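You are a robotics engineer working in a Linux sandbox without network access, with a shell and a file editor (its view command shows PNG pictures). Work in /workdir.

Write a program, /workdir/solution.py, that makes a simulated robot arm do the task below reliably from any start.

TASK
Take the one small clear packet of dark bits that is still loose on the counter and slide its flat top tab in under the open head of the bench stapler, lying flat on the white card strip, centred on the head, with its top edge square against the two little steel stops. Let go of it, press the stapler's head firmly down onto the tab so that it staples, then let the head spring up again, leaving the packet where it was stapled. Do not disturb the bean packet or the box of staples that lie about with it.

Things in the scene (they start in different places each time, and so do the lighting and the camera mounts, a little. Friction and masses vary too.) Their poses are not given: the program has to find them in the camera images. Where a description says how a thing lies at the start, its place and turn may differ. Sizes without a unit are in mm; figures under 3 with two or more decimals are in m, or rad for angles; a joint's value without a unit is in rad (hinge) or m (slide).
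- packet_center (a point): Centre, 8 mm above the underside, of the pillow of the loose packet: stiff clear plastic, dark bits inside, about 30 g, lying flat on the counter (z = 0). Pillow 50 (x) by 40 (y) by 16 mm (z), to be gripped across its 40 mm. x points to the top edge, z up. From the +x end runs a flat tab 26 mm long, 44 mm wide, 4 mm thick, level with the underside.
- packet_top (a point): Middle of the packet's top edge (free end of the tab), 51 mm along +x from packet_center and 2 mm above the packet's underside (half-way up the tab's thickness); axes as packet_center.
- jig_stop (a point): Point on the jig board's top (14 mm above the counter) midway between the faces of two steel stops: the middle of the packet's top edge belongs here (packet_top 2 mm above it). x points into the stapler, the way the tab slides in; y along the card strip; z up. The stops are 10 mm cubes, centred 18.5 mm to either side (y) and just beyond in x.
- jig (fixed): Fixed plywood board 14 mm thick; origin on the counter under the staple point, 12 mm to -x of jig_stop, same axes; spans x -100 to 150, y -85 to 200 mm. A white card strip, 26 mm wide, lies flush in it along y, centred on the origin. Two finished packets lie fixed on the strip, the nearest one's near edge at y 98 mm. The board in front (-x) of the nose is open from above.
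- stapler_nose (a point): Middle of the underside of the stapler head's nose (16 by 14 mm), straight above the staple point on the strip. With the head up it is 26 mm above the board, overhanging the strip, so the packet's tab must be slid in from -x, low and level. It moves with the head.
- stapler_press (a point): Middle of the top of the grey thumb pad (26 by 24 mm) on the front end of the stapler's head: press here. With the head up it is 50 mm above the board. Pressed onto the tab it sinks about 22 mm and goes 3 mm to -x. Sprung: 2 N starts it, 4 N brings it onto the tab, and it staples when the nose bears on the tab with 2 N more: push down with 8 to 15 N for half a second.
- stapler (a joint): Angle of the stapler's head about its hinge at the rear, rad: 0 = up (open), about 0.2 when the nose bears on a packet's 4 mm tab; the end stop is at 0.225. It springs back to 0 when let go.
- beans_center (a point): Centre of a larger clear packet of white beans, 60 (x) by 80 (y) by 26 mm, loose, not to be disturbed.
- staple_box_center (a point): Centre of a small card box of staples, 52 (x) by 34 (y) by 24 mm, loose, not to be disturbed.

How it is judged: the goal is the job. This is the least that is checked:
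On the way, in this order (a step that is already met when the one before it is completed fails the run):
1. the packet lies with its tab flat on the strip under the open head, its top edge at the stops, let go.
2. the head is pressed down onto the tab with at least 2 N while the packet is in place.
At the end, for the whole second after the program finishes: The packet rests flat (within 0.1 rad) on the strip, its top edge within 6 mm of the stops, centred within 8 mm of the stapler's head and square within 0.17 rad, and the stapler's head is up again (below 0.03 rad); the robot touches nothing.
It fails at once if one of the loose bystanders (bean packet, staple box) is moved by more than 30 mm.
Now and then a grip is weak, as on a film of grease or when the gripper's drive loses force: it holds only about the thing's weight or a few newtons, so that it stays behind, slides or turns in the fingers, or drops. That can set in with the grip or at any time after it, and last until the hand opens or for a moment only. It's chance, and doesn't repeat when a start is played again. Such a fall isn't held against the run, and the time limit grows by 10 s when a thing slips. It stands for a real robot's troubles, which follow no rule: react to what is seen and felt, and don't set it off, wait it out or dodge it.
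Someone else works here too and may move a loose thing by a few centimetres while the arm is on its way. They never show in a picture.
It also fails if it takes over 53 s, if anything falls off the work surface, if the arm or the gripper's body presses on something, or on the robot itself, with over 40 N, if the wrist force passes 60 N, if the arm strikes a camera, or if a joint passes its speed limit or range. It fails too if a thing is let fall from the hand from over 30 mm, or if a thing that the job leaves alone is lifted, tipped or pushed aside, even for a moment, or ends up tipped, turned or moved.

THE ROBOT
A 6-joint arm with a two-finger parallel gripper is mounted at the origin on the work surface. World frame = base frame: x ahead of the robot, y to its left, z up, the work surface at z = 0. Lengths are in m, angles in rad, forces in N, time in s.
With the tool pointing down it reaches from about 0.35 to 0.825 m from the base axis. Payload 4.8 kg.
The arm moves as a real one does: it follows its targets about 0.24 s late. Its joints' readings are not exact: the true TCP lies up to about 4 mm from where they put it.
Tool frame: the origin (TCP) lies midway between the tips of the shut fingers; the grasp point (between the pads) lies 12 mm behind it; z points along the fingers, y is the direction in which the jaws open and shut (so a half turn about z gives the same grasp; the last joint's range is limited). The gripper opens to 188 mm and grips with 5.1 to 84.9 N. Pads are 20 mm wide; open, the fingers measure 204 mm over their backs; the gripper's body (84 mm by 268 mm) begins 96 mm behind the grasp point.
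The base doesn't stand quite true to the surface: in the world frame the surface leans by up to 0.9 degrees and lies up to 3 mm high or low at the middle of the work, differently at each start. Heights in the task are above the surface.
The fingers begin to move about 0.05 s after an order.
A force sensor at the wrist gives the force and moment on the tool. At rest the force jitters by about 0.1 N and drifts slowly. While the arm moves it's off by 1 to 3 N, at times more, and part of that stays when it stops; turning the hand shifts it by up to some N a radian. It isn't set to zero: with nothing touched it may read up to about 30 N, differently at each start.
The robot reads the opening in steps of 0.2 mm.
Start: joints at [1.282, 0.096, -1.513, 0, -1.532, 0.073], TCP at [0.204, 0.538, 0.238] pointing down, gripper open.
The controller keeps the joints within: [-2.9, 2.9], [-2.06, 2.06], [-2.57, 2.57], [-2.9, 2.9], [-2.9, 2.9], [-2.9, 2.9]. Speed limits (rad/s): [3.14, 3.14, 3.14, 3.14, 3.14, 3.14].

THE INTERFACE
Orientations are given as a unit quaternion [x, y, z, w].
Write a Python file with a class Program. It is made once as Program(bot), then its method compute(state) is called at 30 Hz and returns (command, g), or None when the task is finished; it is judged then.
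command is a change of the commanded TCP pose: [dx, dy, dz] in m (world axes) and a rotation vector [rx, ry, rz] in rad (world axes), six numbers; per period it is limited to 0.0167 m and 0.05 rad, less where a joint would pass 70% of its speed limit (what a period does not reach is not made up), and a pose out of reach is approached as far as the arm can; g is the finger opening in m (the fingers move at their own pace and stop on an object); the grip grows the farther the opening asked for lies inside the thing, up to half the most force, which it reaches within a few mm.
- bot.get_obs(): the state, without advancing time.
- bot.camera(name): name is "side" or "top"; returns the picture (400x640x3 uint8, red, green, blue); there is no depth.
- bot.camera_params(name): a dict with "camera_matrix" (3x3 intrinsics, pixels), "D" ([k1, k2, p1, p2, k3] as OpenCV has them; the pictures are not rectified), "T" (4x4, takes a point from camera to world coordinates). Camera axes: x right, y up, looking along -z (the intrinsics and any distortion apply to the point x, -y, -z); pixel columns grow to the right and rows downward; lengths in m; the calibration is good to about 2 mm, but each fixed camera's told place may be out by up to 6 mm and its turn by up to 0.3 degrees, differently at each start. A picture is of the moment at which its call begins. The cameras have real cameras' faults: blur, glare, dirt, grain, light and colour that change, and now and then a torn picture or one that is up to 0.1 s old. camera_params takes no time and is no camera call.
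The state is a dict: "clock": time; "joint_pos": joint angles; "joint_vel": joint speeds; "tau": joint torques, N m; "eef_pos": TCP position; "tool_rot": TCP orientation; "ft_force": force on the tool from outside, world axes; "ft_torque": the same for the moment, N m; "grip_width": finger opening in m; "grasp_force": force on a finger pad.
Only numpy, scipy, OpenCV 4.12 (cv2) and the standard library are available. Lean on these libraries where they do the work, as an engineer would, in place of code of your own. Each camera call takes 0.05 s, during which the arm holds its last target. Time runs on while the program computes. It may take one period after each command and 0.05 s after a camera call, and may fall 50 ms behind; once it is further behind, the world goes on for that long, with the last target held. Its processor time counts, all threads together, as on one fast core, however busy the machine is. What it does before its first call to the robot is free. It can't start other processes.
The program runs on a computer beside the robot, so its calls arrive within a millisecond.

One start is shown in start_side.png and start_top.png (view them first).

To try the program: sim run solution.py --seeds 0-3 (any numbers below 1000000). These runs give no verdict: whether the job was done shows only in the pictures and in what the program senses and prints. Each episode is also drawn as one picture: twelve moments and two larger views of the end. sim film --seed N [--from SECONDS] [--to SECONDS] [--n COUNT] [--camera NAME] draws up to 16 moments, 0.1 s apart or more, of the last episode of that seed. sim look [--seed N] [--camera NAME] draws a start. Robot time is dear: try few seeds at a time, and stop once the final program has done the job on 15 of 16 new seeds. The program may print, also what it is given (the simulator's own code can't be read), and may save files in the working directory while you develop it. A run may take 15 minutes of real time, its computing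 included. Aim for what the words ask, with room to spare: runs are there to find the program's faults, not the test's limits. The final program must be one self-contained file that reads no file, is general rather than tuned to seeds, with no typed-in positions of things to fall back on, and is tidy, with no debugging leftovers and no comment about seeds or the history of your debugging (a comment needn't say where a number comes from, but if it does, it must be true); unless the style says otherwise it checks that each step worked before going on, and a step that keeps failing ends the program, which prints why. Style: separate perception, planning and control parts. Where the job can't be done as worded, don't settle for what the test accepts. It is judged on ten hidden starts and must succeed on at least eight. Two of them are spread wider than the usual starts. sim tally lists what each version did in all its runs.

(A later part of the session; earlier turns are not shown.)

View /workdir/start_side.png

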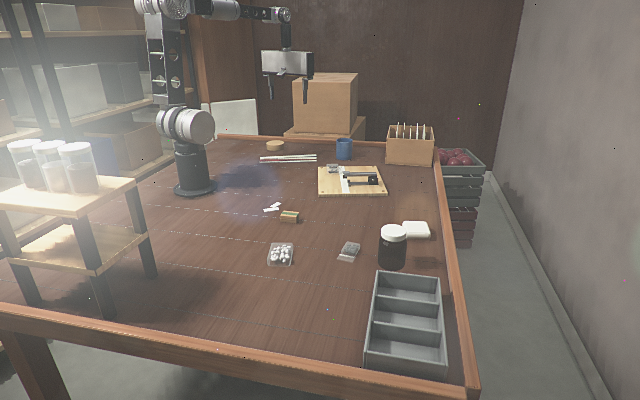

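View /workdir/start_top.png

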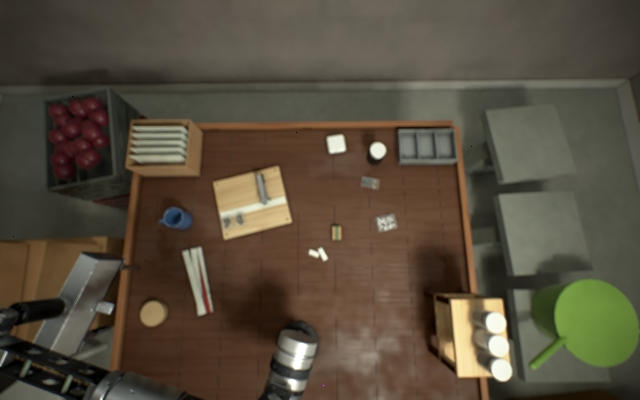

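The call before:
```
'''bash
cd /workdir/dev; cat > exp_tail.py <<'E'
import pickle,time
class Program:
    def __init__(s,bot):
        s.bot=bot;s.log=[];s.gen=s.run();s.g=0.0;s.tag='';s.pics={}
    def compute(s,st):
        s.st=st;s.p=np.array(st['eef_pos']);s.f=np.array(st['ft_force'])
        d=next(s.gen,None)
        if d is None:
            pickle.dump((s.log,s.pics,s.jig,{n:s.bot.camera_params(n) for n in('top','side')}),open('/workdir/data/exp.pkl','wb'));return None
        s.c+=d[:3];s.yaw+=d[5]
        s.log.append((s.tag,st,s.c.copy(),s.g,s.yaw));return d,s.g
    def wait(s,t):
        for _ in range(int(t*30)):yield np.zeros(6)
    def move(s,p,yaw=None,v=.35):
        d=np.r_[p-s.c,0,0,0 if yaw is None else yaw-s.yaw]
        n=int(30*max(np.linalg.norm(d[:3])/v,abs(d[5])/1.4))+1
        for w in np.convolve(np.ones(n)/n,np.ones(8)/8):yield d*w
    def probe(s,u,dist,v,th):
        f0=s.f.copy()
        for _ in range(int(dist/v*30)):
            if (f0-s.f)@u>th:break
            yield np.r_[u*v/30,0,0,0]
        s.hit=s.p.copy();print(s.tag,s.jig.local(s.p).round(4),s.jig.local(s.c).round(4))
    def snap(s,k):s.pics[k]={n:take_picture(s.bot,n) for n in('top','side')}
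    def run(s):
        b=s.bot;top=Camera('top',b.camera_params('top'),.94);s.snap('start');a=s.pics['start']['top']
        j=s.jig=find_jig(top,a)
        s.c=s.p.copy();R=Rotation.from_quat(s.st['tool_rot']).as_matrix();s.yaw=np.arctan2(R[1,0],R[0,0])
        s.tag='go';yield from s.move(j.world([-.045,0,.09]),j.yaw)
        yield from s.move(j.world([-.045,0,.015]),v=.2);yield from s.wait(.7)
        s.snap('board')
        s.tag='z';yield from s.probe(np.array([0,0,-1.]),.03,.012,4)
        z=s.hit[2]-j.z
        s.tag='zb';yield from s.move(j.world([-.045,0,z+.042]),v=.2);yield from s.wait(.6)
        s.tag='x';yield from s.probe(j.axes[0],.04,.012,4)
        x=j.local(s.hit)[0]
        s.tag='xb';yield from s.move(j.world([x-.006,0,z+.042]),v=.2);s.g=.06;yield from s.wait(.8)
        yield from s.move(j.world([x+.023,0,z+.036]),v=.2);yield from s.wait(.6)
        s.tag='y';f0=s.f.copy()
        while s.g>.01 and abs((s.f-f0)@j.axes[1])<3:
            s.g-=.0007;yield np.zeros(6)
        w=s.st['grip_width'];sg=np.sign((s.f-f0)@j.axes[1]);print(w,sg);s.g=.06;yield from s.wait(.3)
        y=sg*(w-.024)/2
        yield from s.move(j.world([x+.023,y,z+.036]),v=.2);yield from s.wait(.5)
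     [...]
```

```text
seed 0: ran (24.4 s)
  peaks (forces smoothed over 0.04 s; joint_speed as a share of its limit): {'wrist_N': 21.0, 'joint_speed': 0.22}
  printed:
    z [-0.0433 -0.0015  0.0065] [-0.045  -0.      0.0006]
    x [-0.0219 -0.0016  0.0514] [-0.017   0.      0.0485]
    0.023632 -1.0
    press [ 0.0025 -0.0013  0.0358] [0.0011 0.0002 0.0285]
seed 0 drawn, picture: /workdir/pics/film_25_0.png
1 run
go 0.00 [-547.   376.3  221. ] [-548.1  377.1  221.3] [0. 0. 0.] 0.0 188.2 0.0
go 0.40 [-536.8  368.7  218.4] [-548.1  377.2  221.4] [0.  0.1 0.1] 0.0 182.9 0.0
go 0.50 [-516.6  353.6  213.1] [-547.7  376.7  221.9] [-0.1  1.4  0. ] 0.0 161.8 0.0
go 0.60 [-489.7  333.4  206.1] [-540.7  370.6  221.5] [-1.5  0.5  0.4] 0.0 138.2 0.0
go 0.70 [-462.7  313.2  199. ] [-523.9  358.9  217.9] [-1.8  0.2  0.3] 0.0 113.9 0.0
go 0.80 [-435.8  292.9  192. ] [-502.   343.6  212.9] [-1.2  0.5 -0.6] 0.0 89.9 0.0
go 0.90 [-408.8  272.7  185. ] [-477.2  325.9  207. ] [-0.5 -0.7 -0.3] 0.0 65.6 0.0
go 1.00 [-381.9  252.5  177.9] [-451.1  307.   200.5] [ 0.4  0.5 -1. ] 0.0 41.4 0.0
go 1.10 [-354.9  232.3  170.9] [-424.4  287.4  193.6] [ 0.5  0.1 -0.5] 0.0 17.1 0.0
go 1.20 [-328.   212.1  163.9] [-397.5  267.7  186.7] [ 1.3  1.6 -0.7] 0.0 2.3 0.0
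go 1.30 [-301.   191.9  156.8] [-370.5  247.7  179.7] [-0.8 -0.7 -0.4] 0.0 0.4 0.0
go 1.40 [-274.1  171.7  149.8] [-343.5  227.8  172.6] [ 0.2  1.7 -0.7] 0.0 0.4 0.0
go 1.50 [-247.1  151.5  142.8] [-316.5  207.8  165.6] [ 0.8  1.2 -0.2] 0.0 0.4 0.0
go 1.60 [-220.2  131.3  135.7] [-289.6  187.7  159. ] [ 0.5  0.9 -0.4] 0.0 0.4 0.0
go 1.70 [-193.2  111.1  128.7] [-262.2  168.2  154.2] [1.2 0.1 0.1] 0.0 0.4 0.0
go 1.80 [-166.3   90.9  121.7] [-235.3  148.   147.4] [0.4 0.4 0.2] 0.0 0.4 0.0
go 1.90 [-139.3   70.7  114.6] [-210.   126.2  137.8] [ 1.7 -0.7 -0.8] 0.0 0.4 0.0
go 2.00 [-112.4   50.5  107.6] [-183.9  105.5  130.1] [ 1.4 -0.7  0.3] 0.0 0.4 0.0
go 2.10 [-85.4  30.3 100.6] [-157.    85.6  123.2] [ 0.9 -0.7  1. ] 0.0 0.4 0.0
go 2.20 [-61.8  12.6  94.4] [-130.1   65.6  116.4] [-0.1 -1.6  0.1] 0.0 0.4 0.0
go 2.30 [-48.4   2.5  90.9] [-103.4   45.9  109.5] [1.1 0.2 0.8] 0.0 0.4 0.0
go 2.40 [-45.    0.   89.2] [-79.5  26.8 103.3] [ 2.2 -0.9 -1.2] 0.0 0.4 0.0
go 2.50 [-45.    0.   82.2] [-61.2   9.4  98.7] [ 3.3 -4.7 -0.3] 0.0 0.4 0.0
go 2.60 [-45.    0.   68.1] [-51.9   3.2  94.7] [ 1.8 -2.   0.1] 0.0 0.4 0.0
go 2.70 [-45.    0.   49.4] [-47.    0.5  88.1] [ 1.3 -1.4 -0.7] 0.0 0.4 0.0
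go 2.80 [-45.    0.   31.4] [-42.3   0.6  79.4] [ 2.4 -1.1  0.9] 0.0 0.4 0.0
go 2.90 [-45.   -0.   19.7] [-41.7   0.2  63.6] [ 2.3 -1.5  0.3] 0.0 0.4 0.0
go 3.00 [-45.  -0.  15.] [-42.4  -0.4  46.9] [ 1.4 -2.7 -0.2] 0.0 0.4 0.0
go 3.10 [-45.  -0.  15.] [-43.   -0.8  33.7] [ 1.8 -0.1 -0.5] 0.0 0.4 0.0
go 3.20 [-45.  -0.  15.] [-43.2  -1.1  25.7] [ 1.3 -1.6 -0.6] 0.0 0.4 0.0
go 3.30 [-45.  -0.  15.] [-43.2  -1.2  21.9] [ 1.5 -1.2 -0.5] 0.0 0.4 0.0
go 3.40 [-45.  -0.  15.] [-43.1  -1.3  20. ] [ 1.3 -1.3 -0. ] 0.0 0.4 0.0
go 3.50 [-45.  -0.  15.] [-43.1  -1.3  19.1] [ 1.3 -0.8 -0.2] 0.0 0.4 0.0
go 3.60 [-45.  -0.  15.] [-43.2  -1.4  18.7] [ 1.  -1.  -0.3] 0.0 0.4 0.0
go 3.70 [-45.  -0.  15.] [-43.2  -1.4  18.4] [ 1.2 -1.  -0.2] 0.0 0.4 0.0
z 4.10 [-45.   -0.   13.8] [-43.3  -1.5  18.2] [ 1.2 -1.2 -0.1] 0.0 0.4 0.0
z 4.20 [-45.   -0.   12.6] [-43.3  -1.5  17.9] [ 1.3 -1.   0.2] 0.0 0.4 0.0
z 4.30 [-45.   -0.   11.4] [-43.3  -1.5  17.2] [ 1.5 -1.   0. ] 0.0 0.4 0.0
z 4.40 [-45.   -0.   10.2] [-43.4  -1.5  16.3] [ 1.  -1.1 -0.1] 0.0 0.4 0.0
z 4.50 [-45.  -0.   9.] [-43.3  -1.5  15.2] [ 1.7 -1.  -0.1] 0.0 0.4 0.0
z 4.60 [-45.   -0.    7.8] [-43.3  -1.5  14.1] [ 1.6 -0.8 -0.1] 0.0 0.4 0.0
z 4.70 [-45.   -0.    6.6] [-43.3  -1.5  12.9] [ 1.2 -1.2  0.1] 0.0 0.4 0.0
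z 4.80 [-45.   -0.    5.4] [-43.3  -1.5  11.7] [ 1.4 -1.1 -0.4] 0.0 0.4 0.0
z 4.90 [-45.   -0.    4.2] [-43.3  -1.5  10.5] [ 1.6 -1.1 -0.1] 0.0 0.4 0.0
z 5.00 [-45.  -0.   3.] [-43.3  -1.5   9.3] [ 1.5 -1.2 -0.1] 0.0 0.4 0.0
z 5.10 [-45.   -0.    1.8] [-43.3  -1.5   8.1] [ 1.2 -1.2 -0.4] 0.0 0.4 0.0
z 5.20 [-45.   -0.    0.6] [-43.3  -1.5   6.9] [ 1.3 -1.5 -0.3] 0.0 0.4 0.0
zb 5.23 [-45.   -0.    1.3] [-43.3  -1.5   6.5] [ 1.1 -1.3  5. ] 0.0 0.4 3.6
zb 5.27 [-45.   -0.    2.8] [-43.3  -1.5   6.6] [ 2.1 -1.3  3.5] 0.0 0.4 2.0
zb 5.30 [-45.   -0.    5.1] [-43.3  -1.5   6.5] [ 1.2 -1.1  5.8] 0.0 0.4 3.4
zb 5.33 [-45.   -0.    8.1] [-43.3  -1.5   6.5] [ 1.1 -1.2  6.8] 0.0 0.4 3.7
zb 5.37 [-45.   -0.   11.8] [-43.3  -1.5   6.5] [ 1.5 -1.1  6.5] 0.0 0.4 3.4
zb 5.40 [-45.   -0.   16.3] [-43.3  -1.5   6.5] [ 1.  -1.   5.9] 0.0 0.4 3.1
zb 5.43 [-45.   -0.   21.6] [-43.3  -1.5   6.5] [ 1.3 -1.   5.6] 0.0 0.4 2.9
zb 5.47 [-45.   -0.   27.6] [-43.3  -1.5   6.5] [ 1.4 -1.   5.7] 0.0 0.4 2.8
zb 5.50 [-45.   -0.   32.8] [-43.3  -1.5   6.6] [ 1.3 -1.2  5.1] 0.0 0.4 2.7
zb 5.53 [-45.   -0.   37.3] [-44.   -1.8   6.7] [ 3.7 -0.5 -0. ] 0.0 0.4 0.0
zb 5.57 [-45.  -0.  41.] [-46.6  -2.6   7.3] [ 0.8 -1.9 -2. ] 0.0 0.4 0.0
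zb 5.60 [-45.  -0.  44.] [-48.9  -3.5   9.7] [ 0.5 -1.1 -2.1] 0.0 0.4 0.0
zb 5.63 [-45.   -0.   46.3] [-50.4  -4.2  13.6] [-4.  -2.8  0.2] 0.0 0.4 0.0
zb 5.67 [-45.   -0.   47.8] [-49.4  -3.8  18.1] [ 1.9 -1.2  0.4] 0.0 0.4 0.0
zb 5.70 [-45.   -0.   48.5] [-47.7  -3.   23. ] [ 1.5 -1.5  0.5] 0.0 0.4 0.0
zb 5.73 [-45.   -0.   48.5] [-45.9  -2.1  27.8] [ 2.5 -1.4  1.8] 0.0 0.4 0.0
zb 5.77 [-45.   -0.   48.5] [-44.   -1.2  32.1] [ 2.2 -1.4  0.7] 0.0 0.4 0.0
zb 5.80 [-45.   -0.   48.5] [-42.8  -0.7  36. ] [ 2.7 -0.7  1.1] 0.0 0.4 0.0
zb 5.83 [-45.   -0.   48.5] [-42.9  -0.6  39.3] [ 1.8 -1.5  0.7] 0.0 0.4 0.0
zb 5.87 [-45.   -0.   48.5] [-43.   -0.5  41.9] [ 2.  -1.5  0.8] 0.0 0.4 0.0
zb 5.90 [-45.   -0.   48.5] [-43.1  -0.5  43.9] [ 1.7 -1.9  1. ] 0.0 0.4 0.0
zb 5.93 [-45.   -0.   48.5] [-43.3  -0.4  45.5] [ 2.  -0.6  0.6] 0.0 0.4 0.0
zb 5.97 [-45.   -0.   48.5] [-43.4  -0.3  46.8] [ 2.  -1.2  0.9] 0.0 0.4 0.0
zb 6.00 [-45.   -0.   48.5] [-43.6  -0.3  47.8] [ 2.  -0.5  0.6] 0.0 0.4 0.0
zb 6.03 [-45.   -0.   48.5] [-43.7  -0.2  48.6] [ 1.6 -0.9  0.1] 0.0 0.4 0.0
zb 6.07 [-45.   -0.   48.5] [-43.8  -0.2  49.2] [ 1.4 -0.7  0.3] 0.0 0.4 0.0
zb 6.10 [-45.   -0.   48.5] [-43.8  -0.1  49.7] [ 1.4 -0.5  0.1] 0.0 0.4 0.0
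zb 6.13 [-45.   -0.   48.5] [-43.9  -0.1  50. ] [ 1.2 -1.1 -0.2] 0.0 0.4 0.0
zb 6.17 [-45.   -0.   48.5] [-43.9  -0.1  50.3] [ 1.1 -1.   0.1] 0.0 0.4 0.0
zb 6.20 [-45.   -0.   48.5] [-43.9  -0.1  50.6] [ 1.5 -0.9 -0. ] 0.0 0.4 0.0
zb 6.23 [-45.   -0.   48.5] [-44.   -0.1  50.8] [ 1.4 -1.1 -0.1] 0.0 0.4 0.0
zb 6.27 [-45.   -0.   48.5] [-43.9  -0.1  50.9] [ 1.5 -1.3 -0.3] 0.0 0.4 0.0
zb 6.30 [-45.   -0.   48.5] [-43.9  -0.1  51.1] [ 1.4 -1.1 -0.2] 0.0 0.4 0.0
x 6.40 [-43.8  -0.   48.5] [-43.8  -0.4  51.3] [ 1.5 -1.1 -0.3] 0.0 0.4 0.0
x 6.50 [-42.6  -0.   48.5] [-43.4  -0.8  51.7] [ 1.2 -1.  -0.3] 0.0 0.4 0.0
x 6.60 [-41.4  -0.   48.5] [-42.4  -0.9  52.6] [ 1.4 -1.3 -0.2] 0.0 0.4 0.0
x 6.70 [-40.2   0.   48.5] [-41.   -0.8  53.9] [ 1.9 -0.8  0.1] 0.0 0.4 0.0
x 6.80 [-39.    0.   48.5] [-39.7  -0.8  54.3] [ 1.2 -1.   0.1] 0.0 0.4 0.0
x 6.90 [-37.8   0.   48.5] [-38.9  -1.   53.4] [ 1.  -1.3  0.6] 0.0 0.4 0.0
x 7.00 [-36.6   0.   48.5] [-38.   -1.1  52.6] [ 1.2 -0.8 -0.1] 0.0 0.4 0.0
x 7.10 [-35.4   0.   48.5] [-36.9  -1.2  52.2] [ 1.3 -0.7  0.1] 0.0 0.4 0.0
x 7.20 [-34.2   0.   48.5] [-35.8  -1.2  51.9] [ 1.3 -0.8 -0.1] 0.0 0.4 0.0
x 7.30 [-33.    0.   48.5] [-34.6  -1.3  51.8] [ 1.6 -1.  -0.3] 0.0 0.4 0.0
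x 7.40 [-31.8   0.   48.5] [-33.3  -1.4  51.7] [ 1.5 -1.1  0.2] 0.0 0.4 0.0
x 7.50 [-30.6   0.   48.5] [-32.1  -1.4  51.7] [ 1.7 -1.2  0. ] 0.0 0.4 0.0
x 7.60 [-29.4   0.   48.5] [-31.   -1.4  51.7] [ 1.6 -0.9 -0.2] 0.0 0.4 0.0
x 7.70 [-28.2   0.   48.5] [-29.8  -1.4  51.7] [ 1.5 -0.9 -0.2] 0.0 0.4 0.0
x 7.80 [-27.    0.   48.5] [-28.6  -1.4  51.7] [ 1.7 -0.5 -0.1] 0.0 0.4 0.0
x 7.90 [-25.8   0.   48.5] [-27.4  -1.4  51.7] [ 1.4 -0.6  0. ] 0.0 0.4 0.0
x 8.00 [-24.6   0.   48.5] [-26.2  -1.4  51.7] [ 1.3 -1.1 -0. ] 0.0 0.4 0.0
x 8.10 [-23.4   0.   48.5] [-25.   -1.4  51.7] [ 1.7 -0.5  0.2] 0.0 0.4 0.0
x 8.20 [-22.2   0.   48.5] [-23.7  -1.4  51.7] [ 1.4 -1.   0. ] 0.0 0.4 0.0
x 8.30 [-21.    0.   48.5] [-22.6  -1.4  51.7] [ 1.7 -1.1 -0. ] 0.0 0.4 0.0
x 8.40 [-19.8   0.   48.5] [-21.9  -1.6  51.6] [ 1.2 -1.4  0.2] 0.0 0.4 0.2
x 8.50 [-18.6   0.   48.5] [-21.9  -1.7  51.6] [ 1.3 -1.   0.1] 0.0 0.4 0.1
x 8.60 [-17.4   0.   48.5] [-21.9  -1.7  51.6] [ 0.5 -1.5  0.7] 0.0 0.4 0.9
xb 8.67 [-17.7   0.   48.5] [-21.9  -1.6  51.4] [-4.4 -3.1  2.6] 0.0 0.4 2.9
xb 8.70 [-19.    0.   48.5] [-21.9  -1.7  51.1] [-6.1 -2.2  3.2] 0.0 0.4 3.9
xb 8.73 [-20.4   0.   48.5] [-21.9  -1.7  50.8] [-6.5 -1.5  3.3] 0.0 0.4 4.2
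xb 8.77 [-21.8   0.   48.5] [-22.   -1.7  50.7] [-7.1 -1.3  3.1] 0.0 0.4 4.5
xb 8.80 [-23.1   0.   48.5] [-22.   -1.7  50.6] [-7.1 -1.3  3.3] 0.0 0.4 4.4
xb 8.83 [-24.5   0.   48.5] [-22.   -1.7  50.6] [-7.3 -1.4  3.1] 0.0 0.4 4.3
xb 8.87 [-25.8  -0.   48.5] [-22.   -1.7  50.7] [-7.5 -1.4  3.5] 0.0 0.4 4.5
xb 8.90 [-27.2  -0.   48.5] [-22.   -1.7  50.6] [-7.4 -1.4  3.2] 0.0 0.4 4.4
xb 8.93 [-27.9  -0.   48.5] [-22.   -1.7  50.6] [-7.5 -1.3  3.3] 0.0 0.4 4.4
xb 8.97 [-27.9  -0.   48.5] [-22.1  -1.7  50.5] [-5.1 -0.9  2.9] 60.0 0.4 3.3
xb 9.00 [-27.9  -0.   48.5] [-22.   -1.9  50.6] [-1.5 -0.6  2. ] 60.0 0.4 1.6
xb 9.03 [-27.9  -0.   48.5] [-21.9  -2.1  50.8] [-0.3 -0.9  0.9] 60.0 1.3 0.8
xb 9.07 [-27.9  -0.   48.5] [-21.9  -2.2  50.7] [ 1.  -1.5 -0.5] 60.0 5.7 0.1
xb 9.10 [-27.9  -0.   48.5] [-21.9  -2.2  50.8] [ 1.1 -1.  -0.2] 60.0 11.8 0.0
xb 9.13 [-27.9  -0.   48.5] [-22.   -2.3  51. ] [ 1.5 -1.2  0.2] 60.0 19.0 0.0
xb 9.17 [-27.9  -0.   48.5] [-22.1  -2.3  51.1] [ 1.6 -1.3 -0. ] 60.0 26.6 0.0
xb 9.20 [-27.9  -0.   48.5] [-22.3  -2.3  51.2] [ 1.8 -1.6 -0.1] 60.0 34.6 0.0
xb 9.23 [-27.9  -0.   48.5] [-22.8  -2.2  51.2] [ 1.3 -1.  -0.1] 60.0 42.4 0.0
xb 9.27 [-27.9  -0.   48.5] [-23.4  -2.2  51.3] [ 1.7 -1.   0.3] 60.0 50.4 0.0
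xb 9.30 [-27.9  -0.   48.5] [-23.8  -2.2  51.4] [ 1.5 -1.4 -0. ] 60.0 55.3 0.0
xb 9.33 [-27.9  -0.   48.5] [-24.2  -2.1  51.4] [ 1.6 -0.9 -0.1] 60.0 57.6 0.0
xb 9.37 [-27.9  -0.   48.5] [-24.6  -2.   51.5] [ 1.8 -0.9 -0.1] 60.0 58.9 0.0
xb 9.40 [-27.9  -0.   48.5] [-24.8  -1.9  51.6] [ 1.6 -1.1  0.1] 60.0 59.5 0.0
xb 9.43 [-27.9  -0.   48.5] [-25.   -1.8  51.6] [ 1.6 -1.1  0.1] 60.0 59.7 0.0
xb 9.47 [-27.9  -0.   48.5] [-25.2  -1.7  51.6] [ 1.6 -1.3 -0. ] 60.0 59.9 0.0
xb 9.50 [-27.9  -0.   48.5] [-25.4  -1.7  51.7] [ 1.4 -1.2 -0.3] 60.0 59.9 0.0
xb 9.53 [-27.9  -0.   48.5] [-25.5  -1.6  51.7] [ 1.9 -1.1 -0.4] 60.0 59.9 0.0
xb 9.57 [-27.9  -0.   48.5] [-25.6  -1.5  51.7] [ 1.7 -1.1  0. ] 60.0 59.9 0.0
xb 9.60 [-27.9  -0.   48.5] [-25.7  -1.5  51.7] [ 1.8 -1.2  0.1] 60.0 59.9 0.0
xb 9.63 [-27.9  -0.   48.5] [-25.8  -1.4  51.7] [ 1.7 -1.  -0.2] 60.0 59.9 0.0
xb 9.67 [-27.9  -0.   48.5] [-25.8  -1.4  51.7] [ 1.3 -1.5 -0.1] 60.0 59.9 0.0
xb 9.70 [-27.9  -0.   48.5] [-25.9  -1.3  51.7] [ 1.6 -1.3  0. ] 60.0 59.9 0.0
xb 9.73 [-27.9  -0.   48.5] [-25.9  -1.3  51.7] [ 1.5 -1.2 -0.2] 60.0 59.9 0.0
xb 9.77 [-27.2  -0.   48.4] [-25.9  -1.3  51.7] [ 1.3 -1.3  0.1] 60.0 59.9 0.0
xb 9.80 [-25.7  -0.   48.1] [-26.   -1.3  51.7] [ 1.6 -1.1 -0.2] 60.0 59.9 0.0
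xb 9.83 [-23.5  -0.   47.6] [-26.   -1.3  51.7] [ 1.5 -1.5  0.1] 60.0 59.9 0.0
xb 9.87 [-20.6  -0.   47. ] [-26.   -1.3  51.7] [ 1.6 -1.3 -0.3] 60.0 59.9 0.0
xb 9.90 [-17.   -0.   46.3] [-26.   -1.3  51.7] [ 1.5 -1.2 -0.1] 60.0 59.9 0.0
xb 9.93 [-13.4  -0.   45.5] [-26.   -1.3  51.7] [ 1.4 -1.3 -0.2] 60.0 59.9 0.0
xb 9.97 [-9.8 -0.  44.8] [-26.   -1.3  51.7] [ 1.  -1.7 -0.6] 60.0 59.9 0.0
xb 10.00 [-6.1 -0.  44. ] [-26.2  -1.3  51.7] [ 1.2 -1.1  0.1] 60.0 59.9 0.0
xb 10.03 [-3.2 -0.  43.4] [-25.2  -1.   51.4] [ 1.3  0.1 -1.7] 60.0 59.9 0.0
xb 10.07 [-1.1 -0.  43. ] [-23.2  -0.5  51.1] [ 1.2 -0.  -0.6] 60.0 59.9 0.0
xb 10.10 [ 0.4 -0.  42.7] [-20.8  -0.3  50.7] [ 1.3 -0.9  0.3] 60.0 59.9 0.0
xb 10.13 [ 1.1 -0.  42.5] [-17.9  -0.2  50.2] [ 2.  -0.5 -0.9] 60.0 59.9 0.0
xb 10.17 [ 1.1 -0.  42.5] [-15.1  -0.1  49.7] [ 0.7 -0.3 -0.2] 60.0 59.9 0.0
xb 10.20 [ 1.1 -0.  42.5] [-12.2  -0.1  49. ] [ 1.  -0.8 -0.5] 60.0 59.9 0.0
xb 10.23 [ 1.1 -0.  42.5] [-9.2 -0.1 48.4] [ 0.5 -0.9 -0. ] 60.0 59.9 0.0
xb 10.27 [ 1.1 -0.  42.5] [-6.1  0.  47.8] [ 1.  -1.6 -0.7] 60.0 59.9 0.0
xb 10.30 [ 1.1 -0.  42.5] [-3.1  0.4 47.3] [ 1.9 -1.5  0.3] 60.0 59.9 0.0
xb 10.33 [ 1.1 -0.  42.5] [-1.   0.4 47. ] [ 1.6 -1.1  0.5] 60.0 59.9 0.0
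xb 10.37 [ 1.1 -0.  42.5] [ 0.2  0.2 46.7] [ 1.3 -1.8  0. ] 60.0 59.9 0.0
xb 10.40 [ 1.1 -0.  42.5] [ 1.4  0.1 46.4] [ 2.  -0.6 -0.2] 60.0 59.9 0.0
xb 10.43 [ 1.1 -0.  42.5] [ 1.9 -0.1 46.2] [ 1.8 -1.  -0.2] 60.0 59.9 0.0
xb 10.47 [ 1.1 -0.  42.5] [ 2.2 -0.4 46.1] [ 1.8 -0.5  0. ] 60.0 59.9 0.0
xb 10.50 [ 1.1 -0.  42.5] [ 2.4 -0.6 46. ] [ 1.6 -0.8  0.2] 60.0 59.9 0.0
xb 10.53 [ 1.1 -0.  42.5] [ 2.6 -0.7 45.9] [ 1.6 -0.9 -0.1] 60.0 59.9 0.0
xb 10.57 [ 1.1 -0.  42.5] [ 2.7 -0.9 45.8] [ 1.4 -1.3 -0.1] 60.0 59.9 0.0
xb 10.60 [ 1.1 -0.  42.5] [ 2.8 -1.  45.8] [ 1.8 -0.9  0.3] 60.0 59.9 0.0
xb 10.63 [ 1.1 -0.  42.5] [ 2.9 -1.  45.8] [ 1.7 -1.2  0.2] 60.0 59.9 0.0
xb 10.67 [ 1.1 -0.  42.5] [ 2.9 -1.1 45.7] [ 1.7 -1.   0.2] 60.0 59.9 0.0
xb 10.70 [ 1.1 -0.  42.5] [ 2.9 -1.2 45.7] [ 1.8 -0.9  0.1] 60.0 59.9 0.0
xb 10.73 [ 1.1 -0.  42.5] [ 2.9 -1.2 45.7] [ 1.5 -1.1 -0.3] 60.0 59.9 0.0
y 10.77 [ 1.1 -0.  42.5] [ 2.9 -1.2 45.7] [ 1.3 -0.9  0.3] 59.3 59.9 0.0
y 10.80 [ 1.1 -0.  42.5] [ 2.9 -1.3 45.7] [ 1.4 -1.  -0.1] 58.6 59.9 0.0
y 10.83 [ 1.1 -0.  42.5] [ 2.9 -1.3 45.7] [ 1.4 -1.1  0.1] 57.9 59.7 0.0
y 10.87 [ 1.1 -0.  42.5] [ 2.9 -1.3 45.7] [ 1.5 -1.   0.1] 57.2 59.3 0.0
y 10.90 [ 1.1 -0.  42.5] [ 2.9 -1.3 45.7] [ 1.5 -0.8  0.3] 56.5 58.7 0.0
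y 10.93 [ 1.1 -0.  42.5] [ 2.9 -1.3 45.7] [ 1.6 -1.1 -0.1] 55.8 58.0 0.0
y 10.97 [ 1.1 -0.  42.5] [ 2.9 -1.4 45.7] [ 1.3 -0.9  0.2] 55.1 57.4 0.0
y 11.00 [ 1.1 -0.  42.5] [ 2.9 -1.4 45.7] [ 1.7 -0.8 -0.2] 54.4 56.8 0.0
y 11.03 [ 1.1 -0.  42.5] [ 2.8 -1.4 45.7] [ 1.4 -1.1  0.1] 53.7 56.1 0.0
y 11.07 [ 1.1 -0.  42.5] [ 2.8 -1.4 45.7] [ 1.4 -0.8 -0. ] 53.0 55.3 0.0
y 11.10 [ 1.1 -0.  42.5] [ 2.8 -1.4 45.7] [ 1.5 -1.2  0.1] 52.3 54.6 0.0
y 11.13 [ 1.1 -0.  42.5] [ 2.8 -1.4 45.7] [ 1.7 -1.3 -0.1] 51.6 54.0 0.0
y 11.17 [ 1.1 -0.  42.5] [ 2.8 -1.4 45.7] [ 1.2 -1.1  0.1] 50.9 53.4 0.0
y 11.20 [ 1.1 -0.  42.5] [ 2.8 -1.4 45.7] [ 1.5 -0.9  0. ] 50.2 52.5 0.0
y 11.23 [ 1.1 -0.  42.5] [ 2.8 -1.4 45.7] [ 1.5 -0.7 -0.1] 49.5 51.9 0.0
y 11.27 [ 1.1 -0.  42.5] [ 2.8 -1.4 45.7] [ 1.4 -0.9 -0. ] 48.8 51.3 0.0
y 11.30 [ 1.1 -0.  42.5] [ 2.8 -1.4 45.7] [ 1.4 -1.   0.1] 48.1 50.4 0.0
y 11.33 [ 1.1 -0.  42.5] [ 2.8 -1.4 45.7] [ 1.3 -1.  -0. ] 47.4 49.8 0.0
y 11.37 [ 1.1 -0.  42.5] [ 2.8 -1.4 45.7] [ 1.2 -1.   0.1] 46.7 49.2 0.0
y 11.40 [ 1.1 -0.  42.5] [ 2.8 -1.4 45.7] [ 1.3 -1.1  0.3] 46.0 48.3 0.0
y 11.43 [ 1.1 -0.  42.5] [ 2.8 -1.4 45.7] [ 1.3 -0.7  0.1] 45.3 47.7 0.0
y 11.47 [ 1.1 -0.  42.5] [ 2.8 -1.4 45.7] [ 1.2 -1.  -0.1] 44.6 47.1 0.0
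y 11.50 [ 1.1 -0.  42.5] [ 2.7 -1.4 45.7] [ 1.2 -0.9 -0.2] 43.9 46.2 0.0
y 11.53 [ 1.1 -0.  42.5] [ 2.7 -1.4 45.7] [ 1.2 -1.1  0.3] 43.2 45.6 0.0
y 11.57 [ 1.1 -0.  42.5] [ 2.8 -1.4 45.7] [ 1.4 -0.9  0.1] 42.5 44.9 0.0
y 11.60 [ 1.1 -0.  42.5] [ 2.8 -1.4 45.7] [ 1.2 -1.1 -0.1] 41.8 44.1 0.0
y 11.63 [ 1.1 -0.  42.5] [ 2.8 -1.4 45.7] [ 1.2 -1.2  0.2] 41.1 43.5 0.0
y 11.67 [ 1.1 -0.  42.5] [ 2.8 -1.4 45.7] [ 1.3 -1.3  0.1] 40.4 42.8 0.0
y 11.70 [ 1.1 -0.  42.5] [ 2.8 -1.4 45.7] [ 1.4 -1.1 -0.3] 39.7 42.0 0.0
y 11.73 [ 1.1 -0.  42.5] [ 2.8 -1.4 45.7] [ 1.5 -0.9 -0.1] 39.0 41.4 0.0
y 11.77 [ 1.1 -0.  42.5] [ 2.8 -1.4 45.7] [ 1.4 -1.1 -0.1] 38.3 40.7 0.0
y 11.80 [ 1.1 -0.  42.5] [ 2.7 -1.4 45.7] [ 1.6 -0.8  0.1] 37.6 39.9 0.0
y 11.83 [ 1.1 -0.  42.5] [ 2.8 -1.4 45.7] [ 1.3 -1.  -0.1] 36.9 39.2 0.0
y 11.87 [ 1.1 -0.  42.5] [ 2.7 -1.4 45.7] [ 1.2 -1.2  0.2] 36.2 38.6 0.0
y 11.90 [ 1.1 -0.  42.5] [ 2.7 -1.4 45.7] [ 1.5 -1.  -0.2] 35.5 38.0 0.0
y 11.93 [ 1.1 -0.  42.5] [ 2.7 -1.4 45.7] [ 1.5 -1.  -0. ] 34.8 37.1 0.0
y 11.97 [ 1.1 -0.  42.5] [ 2.7 -1.4 45.7] [ 1.2 -0.8 -0. ] 34.1 36.5 0.0
y 12.00 [ 1.1 -0.  42.5] [ 2.8 -1.4 45.7] [ 1.4 -0.9  0.1] 33.4 35.9 0.0
y 12.03 [ 1.1 -0.  42.5] [ 2.8 -1.4 45.7] [ 1.5 -1.1 -0.1] 32.7 35.0 0.0
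y 12.07 [ 1.1 -0.  42.5] [ 2.8 -1.4 45.7] [ 1.7 -1.2  0. ] 32.0 34.4 0.0
y 12.10 [ 1.1 -0.  42.5] [ 2.7 -1.4 45.7] [ 1.4 -1.2 -0.2] 31.3 33.8 0.0
y 12.13 [ 1.1 -0.  42.5] [ 2.8 -1.4 45.7] [ 1.3 -1.1 -0.2] 30.6 32.9 0.0
y 12.17 [ 1.1 -0.  42.5] [ 2.7 -1.4 45.7] [ 1.4 -1.  -0. ] 29.9 32.3 0.0
y 12.20 [ 1.1 -0.  42.5] [ 2.7 -1.4 45.7] [ 1.5 -0.9  0.1] 29.2 31.6 0.0
y 12.23 [ 1.1 -0.  42.5] [ 2.7 -1.4 45.7] [ 1.4 -0.8 -0. ] 28.5 30.8 0.0
y 12.27 [ 1.1 -0.  42.5] [ 2.7 -1.4 45.7] [ 1.4 -1.4 -0. ] 27.8 30.2 0.0
y 12.30 [ 1.1 -0.  42.5] [ 2.8 -1.4 45.7] [ 1.2 -0.9 -0.2] 27.1 29.5 0.0
y 12.33 [ 1.1 -0.  42.5] [ 2.7 -1.4 45.7] [ 1.6 -0.8  0.2] 26.4 28.7 0.0
y 12.37 [ 1.1 -0.  42.5] [ 2.7 -1.4 45.7] [ 1.6 -0.9 -0. ] 25.7 28.1 0.0
y 12.40 [ 1.1 -0.  42.5] [ 2.7 -1.6 45.7] [ 1.1 -1.9 -0.3] 25.0 27.4 0.4
y 12.43 [ 1.1 -0.  42.5] [ 2.7 -2.  45.7] [ 1.3 -2.  -0.3] 24.3 26.6 0.4
y 12.47 [ 1.1 -0.  42.5] [ 2.7 -2.3 45.7] [ 1.4 -1.8 -0.4] 23.6 26.0 0.5
y 12.50 [ 1.1 -0.  42.5] [ 2.8 -2.7 45.7] [ 1.9 -1.9 -0.3] 22.9 25.3 0.4
y 12.53 [ 1.1 -0.  42.5] [ 2.7 -3.1 45.7] [ 1.5 -1.3 -0.1] 22.2 24.7 0.3
y 12.57 [ 1.1 -0.  42.5] [ 2.8 -3.4 45.7] [ 1.3 -1.6 -0.3] 21.5 23.8 6.3
y 12.60 [ 1.1 -0.  42.5] [ 2.8 -3.4 45.7] [ 1.8 -0.6 -0.2] 20.8 23.6 40.4
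y 12.63 [ 1.1 -0.  42.5] [ 2.7 -3.3 45.7] [ 1.6 -1.5 -0.1] 20.1 23.6 42.4
y 12.67 [ 1.1 -0.  42.5] [ 2.8 -3.3 45.7] [ 1.4 -1.5 -0.4] 19.4 23.6 42.4
y 12.70 [ 1.1 -0.  42.5] [ 2.7 -3.3 45.7] [ 1.8 -1.3 -0.6] 18.7 23.6 42.4
y 12.73 [ 1.1 -0.  42.5] [ 2.8 -3.3 45.7] [ 1.4 -1.3 -0.5] 18.0 23.6 42.4
y 12.77 [ 1.1 -0.  42.5] [ 2.7 -3.3 45.7] [ 1.8 -1.5 -0.4] 17.3 23.6 42.4
y 12.80 [ 1.1 -0.  42.5] [ 2.8 -3.4 45.7] [ 1.6 -1.1 -0.3] 16.6 23.6 42.4
y 12.83 [ 1.1 -0.  42.5] [ 2.8 -3.3 45.7] [ 1.7 -1.4 -0.3] 15.9 23.6 42.4
y 12.87 [ 1.1 -0.  42.5] [ 2.7 -3.3 45.7] [ 1.6 -1.4 -0.4] 15.2 23.6 42.4
y 12.90 [ 1.1 -0.  42.5] [ 2.7 -3.3 45.7] [ 1.7 -1.1 -0.3] 14.5 23.6 42.4
y 12.93 [ 1.1 -0.  42.5] [ 2.8 -3.4 45.7] [ 1.5 -1.2 -0.5] 13.8 23.6 42.4
y 12.97 [ 1.1 -0.  42.5] [ 2.8 -3.3 45.7] [ 1.8 -1.6 -0.2] 13.1 23.6 42.4
y 13.00 [ 1.1 -0.  42.5] [ 2.7 -3.4 45.7] [ 1.8 -1.4 -0.5] 12.4 23.6 42.4
y 13.03 [ 1.1 -0.  42.5] [ 2.8 -3.3 45.7] [ 1.7 -1.3 -0.3] 11.7 23.6 42.4
y 13.07 [ 1.1 -0.  42.5] [ 2.8 -3.3 45.7] [ 1.9 -1.2 -0.4] 11.0 23.6 42.4
y 13.10 [ 1.1 -0.  42.5] [ 2.8 -3.3 45.7] [ 1.7 -1.3 -0.7] 10.3 23.6 42.4
y 13.13 [ 1.1 -0.  42.5] [ 2.8 -3.3 45.7] [ 1.6 -1.3 -0.2] 9.6 23.6 42.4
y 13.17 [ 1.1 -0.  42.5] [ 2.8 -3.3 45.7] [ 1.6 -1.2 -0.2] 60.0 23.6 42.4
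y 13.20 [ 1.1 -0.  42.5] [ 2.8 -3.3 45.7] [ 1.8 -1.2 -0.3] 60.0 23.6 42.4
y 13.23 [ 1.1 -0.  42.5] [ 2.7 -3.3 45.7] [ 1.7 -1.1 -0.2] 60.0 24.5 0.0
y 13.27 [ 1.1 -0.  42.5] [ 2.8 -3.2 45.7] [ 1.5 -0.9 -0.1] 60.0 28.9 0.0
y 13.30 [ 1.1 -0.  42.5] [ 2.8 -3.1 45.8] [ 1.7 -1.2 -0.4] 60.0 35.0 0.0
y 13.33 [ 1.1 -0.  42.5] [ 2.7 -3.1 45.7] [ 1.4 -0.9 -0.3] 60.0 42.2 0.0
y 13.37 [ 1.1 -0.  42.5] [ 2.7 -3.  45.7] [ 1.3 -0.9 -0.1] 60.0 49.8 0.0
y 13.40 [ 1.1 -0.  42.5] [ 2.7 -2.9 45.7] [ 1.4 -1.   0. ] 60.0 54.9 0.0
y 13.43 [ 1.1 -0.  42.5] [ 2.7 -2.9 45.7] [ 1.1 -1.   0.2] 60.0 57.4 0.0
y 13.47 [ 1.1  0.  42.5] [ 2.6 -2.8 45.7] [ 1.2 -0.8 -0.2] 60.0 58.7 0.0
y 13.50 [ 1.1  0.  42.5] [ 2.6 -2.8 45.7] [ 1.3 -1.  -0.1] 60.0 59.3 0.0
y 13.53 [ 1.1  0.1 42.5] [ 2.6 -2.7 45.7] [ 1.4 -0.8 -0.1] 60.0 59.7 0.0
y 13.57 [ 1.1  0.1 42.5] [ 2.6 -2.7 45.7] [ 1.  -1.  -0.1] 60.0 59.9 0.0
y 13.60 [ 1.1  0.1 42.5] [ 2.6 -2.7 45.7] [ 1.2 -1.2 -0.1] 60.0 59.9 0.0
y 13.63 [ 1.1  0.1 42.5] [ 2.6 -2.6 45.7] [ 1.3 -1.   0. ] 60.0 59.9 0.0
y 13.67 [ 1.1  0.2 42.5] [ 2.6 -2.6 45.7] [ 1.6 -0.9 -0.1] 60.0 59.9 0.0
y 13.70 [ 1.1  0.2 42.5] [ 2.6 -2.6 45.7] [ 1.5 -1.  -0.1] 60.0 59.9 0.0
y 13.73 [ 1.1  0.2 42.5] [ 2.6 -2.6 45.7] [ 1.5 -0.9  0.1] 60.0 59.9 0.0
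y 13.77 [ 1.1  0.2 42.5] [ 2.6 -2.6 45.7] [ 1.3 -1.   0.2] 60.0 59.9 0.0
y 13.80 [ 1.1  0.2 42.5] [ 2.6 -2.6 45.7] [ 1.3 -1.2  0. ] 60.0 59.9 0.0
y 13.83 [ 1.1  0.2 42.5] [ 2.6 -2.6 45.7] [ 1.2 -1.2 -0.1] 60.0 59.9 0.0
y 13.87 [ 1.1  0.2 42.5] [ 2.5 -2.6 45.7] [ 1.3 -1.1  0. ] 60.0 59.9 0.0
y 13.90 [ 1.1  0.2 42.5] [ 2.6 -2.5 45.7] [ 1.4 -1.1  0.1] 60.0 59.9 0.0
y 13.93 [ 1.1  0.2 42.5] [ 2.6 -2.6 45.7] [ 1.4 -0.8  0.2] 60.0 59.9 0.0
y 13.97 [ 1.1  0.2 42.5] [ 2.6 -2.6 45.7] [ 1.2 -1.2 -0. ] 60.0 59.9 0.0
y 14.00 [ 1.1  0.2 42.5] [ 2.6 -2.6 45.7] [ 1.5 -0.9 -0. ] 60.0 59.9 0.0
y 14.03 [ 1.1  0.2 42.5] [ 2.6 -2.6 45.7] [ 1.3 -0.9  0.1] 60.0 59.9 0.0
y 14.07 [ 1.1  0.2 42.5] [ 2.6 -2.6 45.7] [ 1.3 -1.  -0.1] 60.0 59.9 0.0
y 14.10 [ 1.1  0.2 42.5] [ 2.5 -2.6 45.7] [ 1.2 -1.   0.2] 60.0 59.9 0.0
y 14.13 [ 1.1  0.2 42.5] [ 2.6 -2.6 45.7] [ 1.5 -1.  -0.1] 60.0 59.9 0.0
y 14.17 [ 1.1  0.2 42.5] [ 2.6 -2.6 45.7] [ 1.3 -0.8  0.1] 60.0 59.9 0.0
y 14.20 [ 1.1  0.2 42.5] [ 2.6 -2.6 45.7] [ 1.5 -0.9 -0.1] 60.0 59.9 0.0
y2 14.23 [ 1.1  0.2 42.5] [ 2.5 -2.6 45.7] [ 1.4 -1.2  0.1] 39.5 59.9 0.0
y2 14.27 [ 1.1  0.2 42.5] [ 2.6 -2.6 45.7] [ 1.1 -1.4  0.1] 39.0 59.9 0.0
y2 14.30 [ 1.1  0.2 42.5] [ 2.6 -2.6 45.7] [ 1.4 -0.9  0. ] 38.5 59.1 0.0
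y2 14.33 [ 1.1  0.2 42.5] [ 2.5 -2.6 45.7] [ 1.4 -1.  -0.1] 38.0 54.6 0.0
y2 14.37 [ 1.1  0.2 42.5] [ 2.5 -2.5 45.7] [ 1.1 -1.1  0.1] 37.5 48.5 0.0
y2 14.40 [ 1.1  0.2 42.5] [ 2.6 -2.6 45.7] [ 1.5 -1.1 -0.2] 37.0 43.3 0.0
y2 14.43 [ 1.1  0.2 42.5] [ 2.6 -2.6 45.7] [ 1.5 -1.4 -0.4] 36.5 40.5 0.0
y2 14.47 [ 1.1  0.2 42.5] [ 2.6 -2.6 45.7] [ 1.4 -1.2 -0. ] 36.0 38.8 0.0
y2 14.50 [ 1.1  0.2 42.5] [ 2.5 -2.6 45.7] [ 1.2 -0.9 -0.2] 35.5 37.8 0.0
y2 14.53 [ 1.1  0.2 42.5] [ 2.7 -2.5 45.8] [ 1.4 -1.   0.2] 35.0 36.9 0.0
y2 14.57 [ 1.1  0.2 42.5] [ 2.9 -2.4 45.9] [ 1.5 -1.3  0.3] 34.5 36.3 0.0
y2 14.60 [ 1.1  0.2 42.5] [ 3.2 -2.3 46. ] [ 1.4 -0.8  0.1] 34.0 35.9 0.0
y2 14.63 [ 1.1  0.2 42.5] [ 3.4 -2.2 46. ] [ 1.5 -1.4 -0.3] 33.5 35.2 0.0
y2 14.67 [ 1.1  0.2 42.5] [ 3.4 -2.2 46. ] [ 1.5 -1.3 -0.1] 33.0 34.8 0.0
y2 14.70 [ 1.1  0.2 42.5] [ 3.4 -2.2 46. ] [ 1.6 -1.2  0. ] 32.5 34.2 0.0
y2 14.73 [ 1.1  0.2 42.5] [ 3.4 -2.2 46. ] [ 1.6 -1.  -0.2] 32.0 33.8 0.0
y2 14.77 [ 1.1  0.2 42.5] [ 3.4 -2.2 46. ] [ 1.6 -1.  -0.2] 31.5 33.1 0.0
y2 14.80 [ 1.1  0.2 42.5] [ 3.4 -2.2 46. ] [ 1.4 -1.3 -0.3] 31.0 32.7 0.0
y2 14.83 [ 1.1  0.2 42.5] [ 3.4 -2.2 46. ] [ 1.2 -1.2 -0.3] 30.5 32.3 0.0
y2 14.87 [ 1.1  0.2 42.5] [ 3.4 -2.2 46. ] [ 1.3 -1.  -0.4] 30.0 31.6 0.0
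y2 14.90 [ 1.1  0.2 42.5] [ 3.4 -2.2 46. ] [ 1.3 -1.3 -0.2] 29.5 31.2 0.0
y2 14.93 [ 1.1  0.2 42.5] [ 3.4 -2.1 46. ] [ 1.7 -1.6 -0.3] 29.0 30.6 0.0
y2 14.97 [ 1.1  0.2 42.5] [ 3.3 -1.9 46. ] [ 1.3 -1.3  0.1] 28.5 30.2 0.0
y2 15.00 [ 1.1  0.2 42.5] [ 3.2 -1.6 46. ] [ 1.2 -1.3 -0.3] 28.0 29.8 0.0
y2 15.03 [ 1.1  0.2 42.5] [ 3.2 -1.3 45.9] [ 1.5 -1.3  0.1] 27.5 29.1 0.0
y2 15.07 [ 1.1  0.2 42.5] [ 3.1 -1.1 45.6] [ 1.3 -1.  -0.2] 27.0 28.7 0.0
y2 15.10 [ 1.1  0.2 42.5] [ 3.1 -1.1 45.6] [ 1.7 -2.4  0.2] 26.5 28.3 1.1
y2 15.13 [ 1.1  0.2 42.5] [ 3.1 -1.4 45.6] [ 1.3 -2.4  0.3] 26.0 27.6 0.6
y2 15.17 [ 1.1  0.2 42.5] [ 3.2 -1.8 45.6] [ 0.8 -1.5  0.1] 25.5 27.2 0.0
y2 15.20 [ 1.1  0.2 42.5] [ 3.2 -2.  45.5] [ 1.4 -1.6  0. ] 25.0 26.8 0.1
y2 15.23 [ 1.1  0.2 42.5] [ 3.2 -2.2 45.5] [ 2.  -2.7 -0.1] 24.5 26.2 0.6
y2 15.27 [ 1.1  0.2 42.5] [ 3.2 -2.4 45.5] [ 1.8 -2.9  0. ] 24.0 25.7 0.7
y2 15.30 [ 1.1  0.2 42.5] [ 3.2 -2.7 45.5] [ 1.5 -2.  -0. ] 23.5 25.1 0.2
y2 15.33 [ 1.1  0.2 42.5] [ 3.3 -3.  45.5] [ 1.4 -1.6 -0.1] 23.0 24.7 0.1
y2 15.37 [ 1.1  0.2 42.5] [ 3.3 -3.2 45.5] [ 1.6 -2.4 -0.3] 22.5 24.3 0.4
y2 15.40 [ 1.1  0.2 42.5] [ 3.3 -3.3 45.5] [ 1.4 -1.7 -0. ] 22.0 23.8 16.5
y2 15.43 [ 1.1  0.2 42.5] [ 3.3 -3.3 45.5] [ 1.4 -1.8 -0.2] 21.5 23.6 36.1
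y2 15.47 [ 1.1  0.2 42.5] [ 3.3 -3.3 45.5] [ 1.5 -1.8 -0.2] 21.0 23.6 42.5
y2 15.50 [ 1.1  0.2 42.5] [ 3.3 -3.3 45.5] [ 1.7 -2.  -0.2] 20.5 23.6 42.4
y2 15.53 [ 1.1  0.2 42.5] [ 3.3 -3.3 45.5] [ 1.4 -1.8 -0.2] 20.0 23.6 42.4
y2 15.57 [ 1.1  0.2 42.5] [ 3.3 -3.3 45.5] [ 1.6 -1.7 -0.1] 19.5 23.6 42.4
y2 15.60 [ 1.1  0.2 42.5] [ 3.3 -3.3 45.5] [ 1.5 -2.2  0. ] 19.0 23.6 42.4
y2 15.63 [ 1.1  0.2 42.5] [ 3.3 -3.3 45.5] [ 1.6 -1.7 -0.2] 18.5 23.6 42.4
y2 15.67 [ 1.1  0.2 42.5] [ 3.3 -3.3 45.5] [ 1.5 -1.8 -0.3] 18.0 23.6 42.4
y2 15.70 [ 1.1  0.2 42.5] [ 3.3 -3.3 45.5] [ 1.4 -1.8 -0. ] 17.5 23.6 42.4
y2 15.73 [ 1.1  0.2 42.5] [ 3.3 -3.3 45.5] [ 1.5 -1.7 -0.1] 17.0 23.6 42.4
y2 15.77 [ 1.1  0.2 42.5] [ 3.3 -3.3 45.5] [ 1.6 -1.9  0.1] 16.5 23.6 42.4
y2 15.80 [ 1.1  0.2 42.5] [ 3.3 -3.3 45.5] [ 1.4 -1.8 -0.2] 16.0 23.6 42.4
y2 15.83 [ 1.1  0.2 42.5] [ 3.3 -3.3 45.5] [ 1.5 -1.6  0. ] 15.5 23.6 42.4
y2 15.87 [ 1.1  0.2 42.5] [ 3.3 -3.3 45.5] [ 1.4 -1.7 -0.1] 15.0 23.6 42.4
up 15.90 [ 1.1  0.2 42.5] [ 3.3 -3.3 45.5] [ 1.6 -1.8 -0.2] 60.0 23.6 42.4
up 16.00 [ 1.1  0.2 42.5] [ 3.3 -3.2 45.5] [ 1.7 -1.2  0. ] 60.0 28.9 0.0
up 16.10 [ 1.1  0.2 42.5] [ 3.2 -2.9 45.5] [ 1.7 -0.8  0.1] 60.0 49.8 0.0
up 16.20 [ 1.1  0.2 43.3] [ 3.1 -2.8 45.5] [ 1.6 -1.3 -0.3] 60.0 58.7 0.0
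up 16.30 [ 1.1  0.2 49.8] [ 3.1 -2.6 45.5] [ 1.7 -1.3 -0.2] 60.0 59.9 0.0
up 16.40 [ 1.1  0.2 60.7] [ 3.5 -2.2 46. ] [ 1.1 -1.7 -0.4] 60.0 59.9 0.0
up 16.50 [ 1.1  0.2 69.4] [ 3.2 -1.5 48.5] [ 1.9 -0.7 -1.3] 60.0 59.9 0.0
up 16.60 [ 1.1  0.2 71.5] [ 2.6 -1.3 56. ] [ 1.2 -1.4 -0. ] 0.0 59.9 0.0
up 16.70 [ 1.1  0.2 71.5] [ 3.2 -0.8 64.7] [ 1.  -0.8  0.4] 0.0 54.6 0.0
up 16.80 [ 1.1  0.2 71.5] [ 3.  -0.5 69.8] [ 1.8 -0.9  0.4] 0.0 33.8 0.0
up 16.90 [ 1.1  0.2 71.5] [ 2.6 -0.2 72.2] [ 2.1 -0.9  0.3] 0.0 10.1 0.0
up 17.00 [ 1.1  0.2 71.5] [ 2.3  0.1 73.4] [ 1.7 -1.4  0.1] 0.0 1.3 0.0
up 17.10 [ 1.1  0.2 71.5] [ 2.1  0.4 74. ] [ 1.8 -0.8  0.3] 0.0 0.4 0.0
up 17.20 [ 1.1  0.2 71.5] [ 2.1  0.4 74.3] [ 1.8 -1.4  0.1] 0.0 0.4 0.0
up 17.30 [ 1.1  0.2 71.5] [ 2.2  0.4 74.4] [ 1.5 -1.6 -0. ] 0.0 0.4 0.0
up 17.40 [ 1.1  0.2 71.5] [ 2.2  0.4 74.5] [ 1.4 -1.6  0.1] 0.0 0.4 0.0
press 17.50 [ 1.1  0.2 71. ] [ 2.2  0.4 74.6] [ 1.4 -1.4 -0.1] 0.0 0.4 0.0
press 17.90 [ 1.1  0.2 69.5] [ 2.6 -1.  74.6] [ 1.2 -0.9 -0.2] 0.0 0.4 0.0
press 18.00 [ 1.1  0.2 68. ] [ 2.7 -1.1 74.6] [ 1.4 -0.8 -0. ] 0.0 0.4 0.0
press 18.10 [ 1.1  0.2 66.5] [ 2.7 -1.1 74.6] [ 1.6 -1.1 -0.3] 0.0 0.4 0.0
press 18.20 [ 1.1  0.2 65. ] [ 3.6 -0.7 74.7] [ 1.2 -1.5 -0.5] 0.0 0.4 0.0
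press 18.30 [ 1.1  0.2 63.5] [ 4.7 -0.3 74.6] [ 2.2 -1.1  0.3] 0.0 0.4 0.0
press 18.40 [ 1.1  0.2 62. ] [ 4.6 -0.3 73.4] [ 1.5 -1.2  0.3] 0.0 0.4 0.0
press 18.50 [ 1.1  0.2 60.5] [ 3.9 -0.6 70.6] [ 1.3 -1.5  0. ] 0.0 0.4 0.0
press 18.60 [ 1.1  0.2 59. ] [ 3.4 -0.8 67.9] [ 0.9 -0.9  0.1] 0.0 0.4 0.0
press 18.70 [ 1.1  0.2 57.5] [ 3.1 -1.  65.6] [ 1.8 -1.1 -0.2] 0.0 0.4 0.0
press 18.80 [ 1.1  0.2 56. ] [ 2.9 -1.  63.6] [ 1.3 -0.7 -0.2] 0.0 0.4 0.0
press 18.90 [ 1.1  0.2 54.5] [ 2.8 -1.1 61.9] [ 1.8 -1.1 -0.2] 0.0 0.4 0.0
press 19.00 [ 1.1  0.2 53. ] [ 2.7 -1.1 60.2] [ 1.6 -1.8 -0.1] 0.0 0.4 0.0
press 19.10 [ 1.1  0.2 51.5] [ 2.7 -1.1 58.7] [ 1.8 -1.1  0.1] 0.0 0.4 0.0
press 19.20 [ 1.1  0.2 50. ] [ 2.8 -1.3 57.2] [ 1.4 -1.2  0.3] 0.0 0.4 0.0
press 19.30 [ 1.1  0.2 48.5] [ 2.6 -1.3 56.1] [ 0.7 -0.7  2.2] 0.0 0.4 1.0
press 19.40 [ 1.1  0.2 47. ] [ 2.2 -1.4 54.6] [ 0.7 -0.5  1.7] 0.0 0.4 1.1
press 19.50 [ 1.1  0.2 45.5] [ 1.8 -1.4 53. ] [0.6 0.5 2.6] 0.0 0.4 1.3
press 19.60 [ 1.1  0.2 44. ] [ 1.5 -1.5 51.5] [0.8 1.1 2.7] 0.0 0.4 1.4
press 19.70 [ 1.1  0.2 42.5] [ 1.2 -1.6 49.8] [-0.4  0.3  3. ] 0.0 0.4 1.7
press 19.80 [ 1.1  0.2 41. ] [ 1.1 -1.7 48.1] [-1.9  0.   3.8] 0.0 0.4 2.0
press 19.90 [ 1.1  0.2 39.5] [ 1.4 -1.7 46.5] [-2.3 -1.4  4. ] 0.0 0.4 2.1
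press 20.00 [ 1.1  0.2 38. ] [ 2.2 -1.6 45.2] [-0.8 -1.4  4.1] 0.0 0.4 2.0
press 20.10 [ 1.1  0.2 36.5] [ 2.4 -1.5 43.7] [-1.1 -1.7  4.3] 0.0 0.4 2.1
press 20.20 [ 1.1  0.2 35. ] [ 2.5 -1.4 42.2] [-1.1 -1.6  4.7] 0.0 0.4 2.2
press 20.30 [ 1.1  0.2 33.5] [ 2.6 -1.4 40.7] [-1.4 -1.4  4.8] 0.0 0.4 2.3
press 20.40 [ 1.1  0.2 32. ] [ 2.5 -1.4 39.2] [-2.  -1.5  4.9] 0.0 0.4 2.4
press 20.50 [ 1.1  0.2 30.5] [ 2.7 -1.3 37.8] [-1.5 -1.5  4.9] 0.0 0.4 2.5
press 20.60 [ 1.1  0.2 29. ] [ 2.5 -1.3 36.2] [-1.5 -1.1  5.2] 0.0 0.4 2.6
press 20.70 [ 1.1  0.2 28.5] [ 2.5 -1.3 35.6] [-3.8 -1.2 11. ] 0.0 0.4 5.7
press 20.80 [ 1.1  0.2 28.5] [ 2.5 -1.3 35.4] [-5.3 -1.6 15.4] 0.0 0.4 7.7
press 20.90 [ 1.1  0.2 28.5] [ 2.5 -1.3 35.2] [-6.2 -1.6 17.4] 0.0 0.4 8.7
press 21.00 [ 1.1  0.2 28.5] [ 2.5 -1.3 35.2] [-7.  -1.9 18.5] 0.0 0.4 9.2
press 21.10 [ 1.1  0.2 28.5] [ 2.5 -1.3 35.1] [-7.2 -1.7 19.1] 0.0 0.4 9.4
rise 21.20 [ 1.1  0.2 29.8] [ 2.6 -1.3 35.1] [-7.2 -1.6 19.2] 0.0 0.4 9.5
rise 21.30 [ 1.1  0.2 34.7] [ 2.6 -1.3 35.1] [-7.1 -1.5 19.1] 0.0 0.4 9.5
rise 21.40 [ 1.1  0.2 43.2] [ 2.5 -1.3 35.1] [-7.1 -1.5 19.2] 0.0 0.4 9.5
rise 21.50 [ 1.1  0.2 53. ] [ 2.5 -1.3 35.3] [-3.4 -0.6 15.9] 0.0 0.4 8.3
rise 21.60 [ 1.1  0.2 62.8] [ 2.5 -1.4 37.1] [ 1.4 -0.1  3.3] 0.0 0.4 2.3
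rise 21.70 [ 1.1  0.2 72.6] [ 3.4 -1.3 44.6] [ 1.2 -1.9  2.6] 0.0 0.4 1.6
rise 21.80 [ 1.1  0.2 82.4] [ 3.9 -1.4 55.7] [ 2.5 -0.7  1.6] 0.0 0.4 0.6
rise 21.90 [ 1.1  0.2 92.2] [ 2.6 -1.7 66.1] [ 1.  -1.   0.1] 0.0 0.4 0.0
rise 22.00 [  1.1   0.2 102. ] [ 2.9 -1.6 77.2] [ 1.  -0.6  0.7] 0.0 0.4 0.0
rise 22.10 [  1.1   0.2 111.8] [ 3.  -1.5 88. ] [ 1.6 -1.4  0.8] 0.0 0.4 0.0
rise 22.20 [  1.1   0.2 120.4] [ 3.1 -1.5 98.3] [ 1.3 -0.7 -0.6] 0.0 0.4 0.0
rise 22.30 [  1.1   0.2 125.3] [  3.2  -1.5 108.3] [ 1.6 -0.2  0. ] 0.0 0.4 0.0
rise 22.40 [  1.1   0.2 126.5] [  3.2  -1.5 117. ] [ 1.  -0.6  0.3] 0.0 0.4 0.0
rise 22.50 [  1.1   0.2 126.5] [  3.2  -1.5 123.2] [ 1.4 -1.1  0.5] 0.0 0.4 0.0
rise 22.60 [  1.1   0.2 126.5] [  3.1  -1.6 126.5] [ 1.  -1.1  0.4] 0.0 0.4 0.0
rise 22.70 [  1.1   0.2 126.5] [  2.9  -1.6 128.1] [ 1.5 -1.  -0.1] 0.0 0.4 0.0
```

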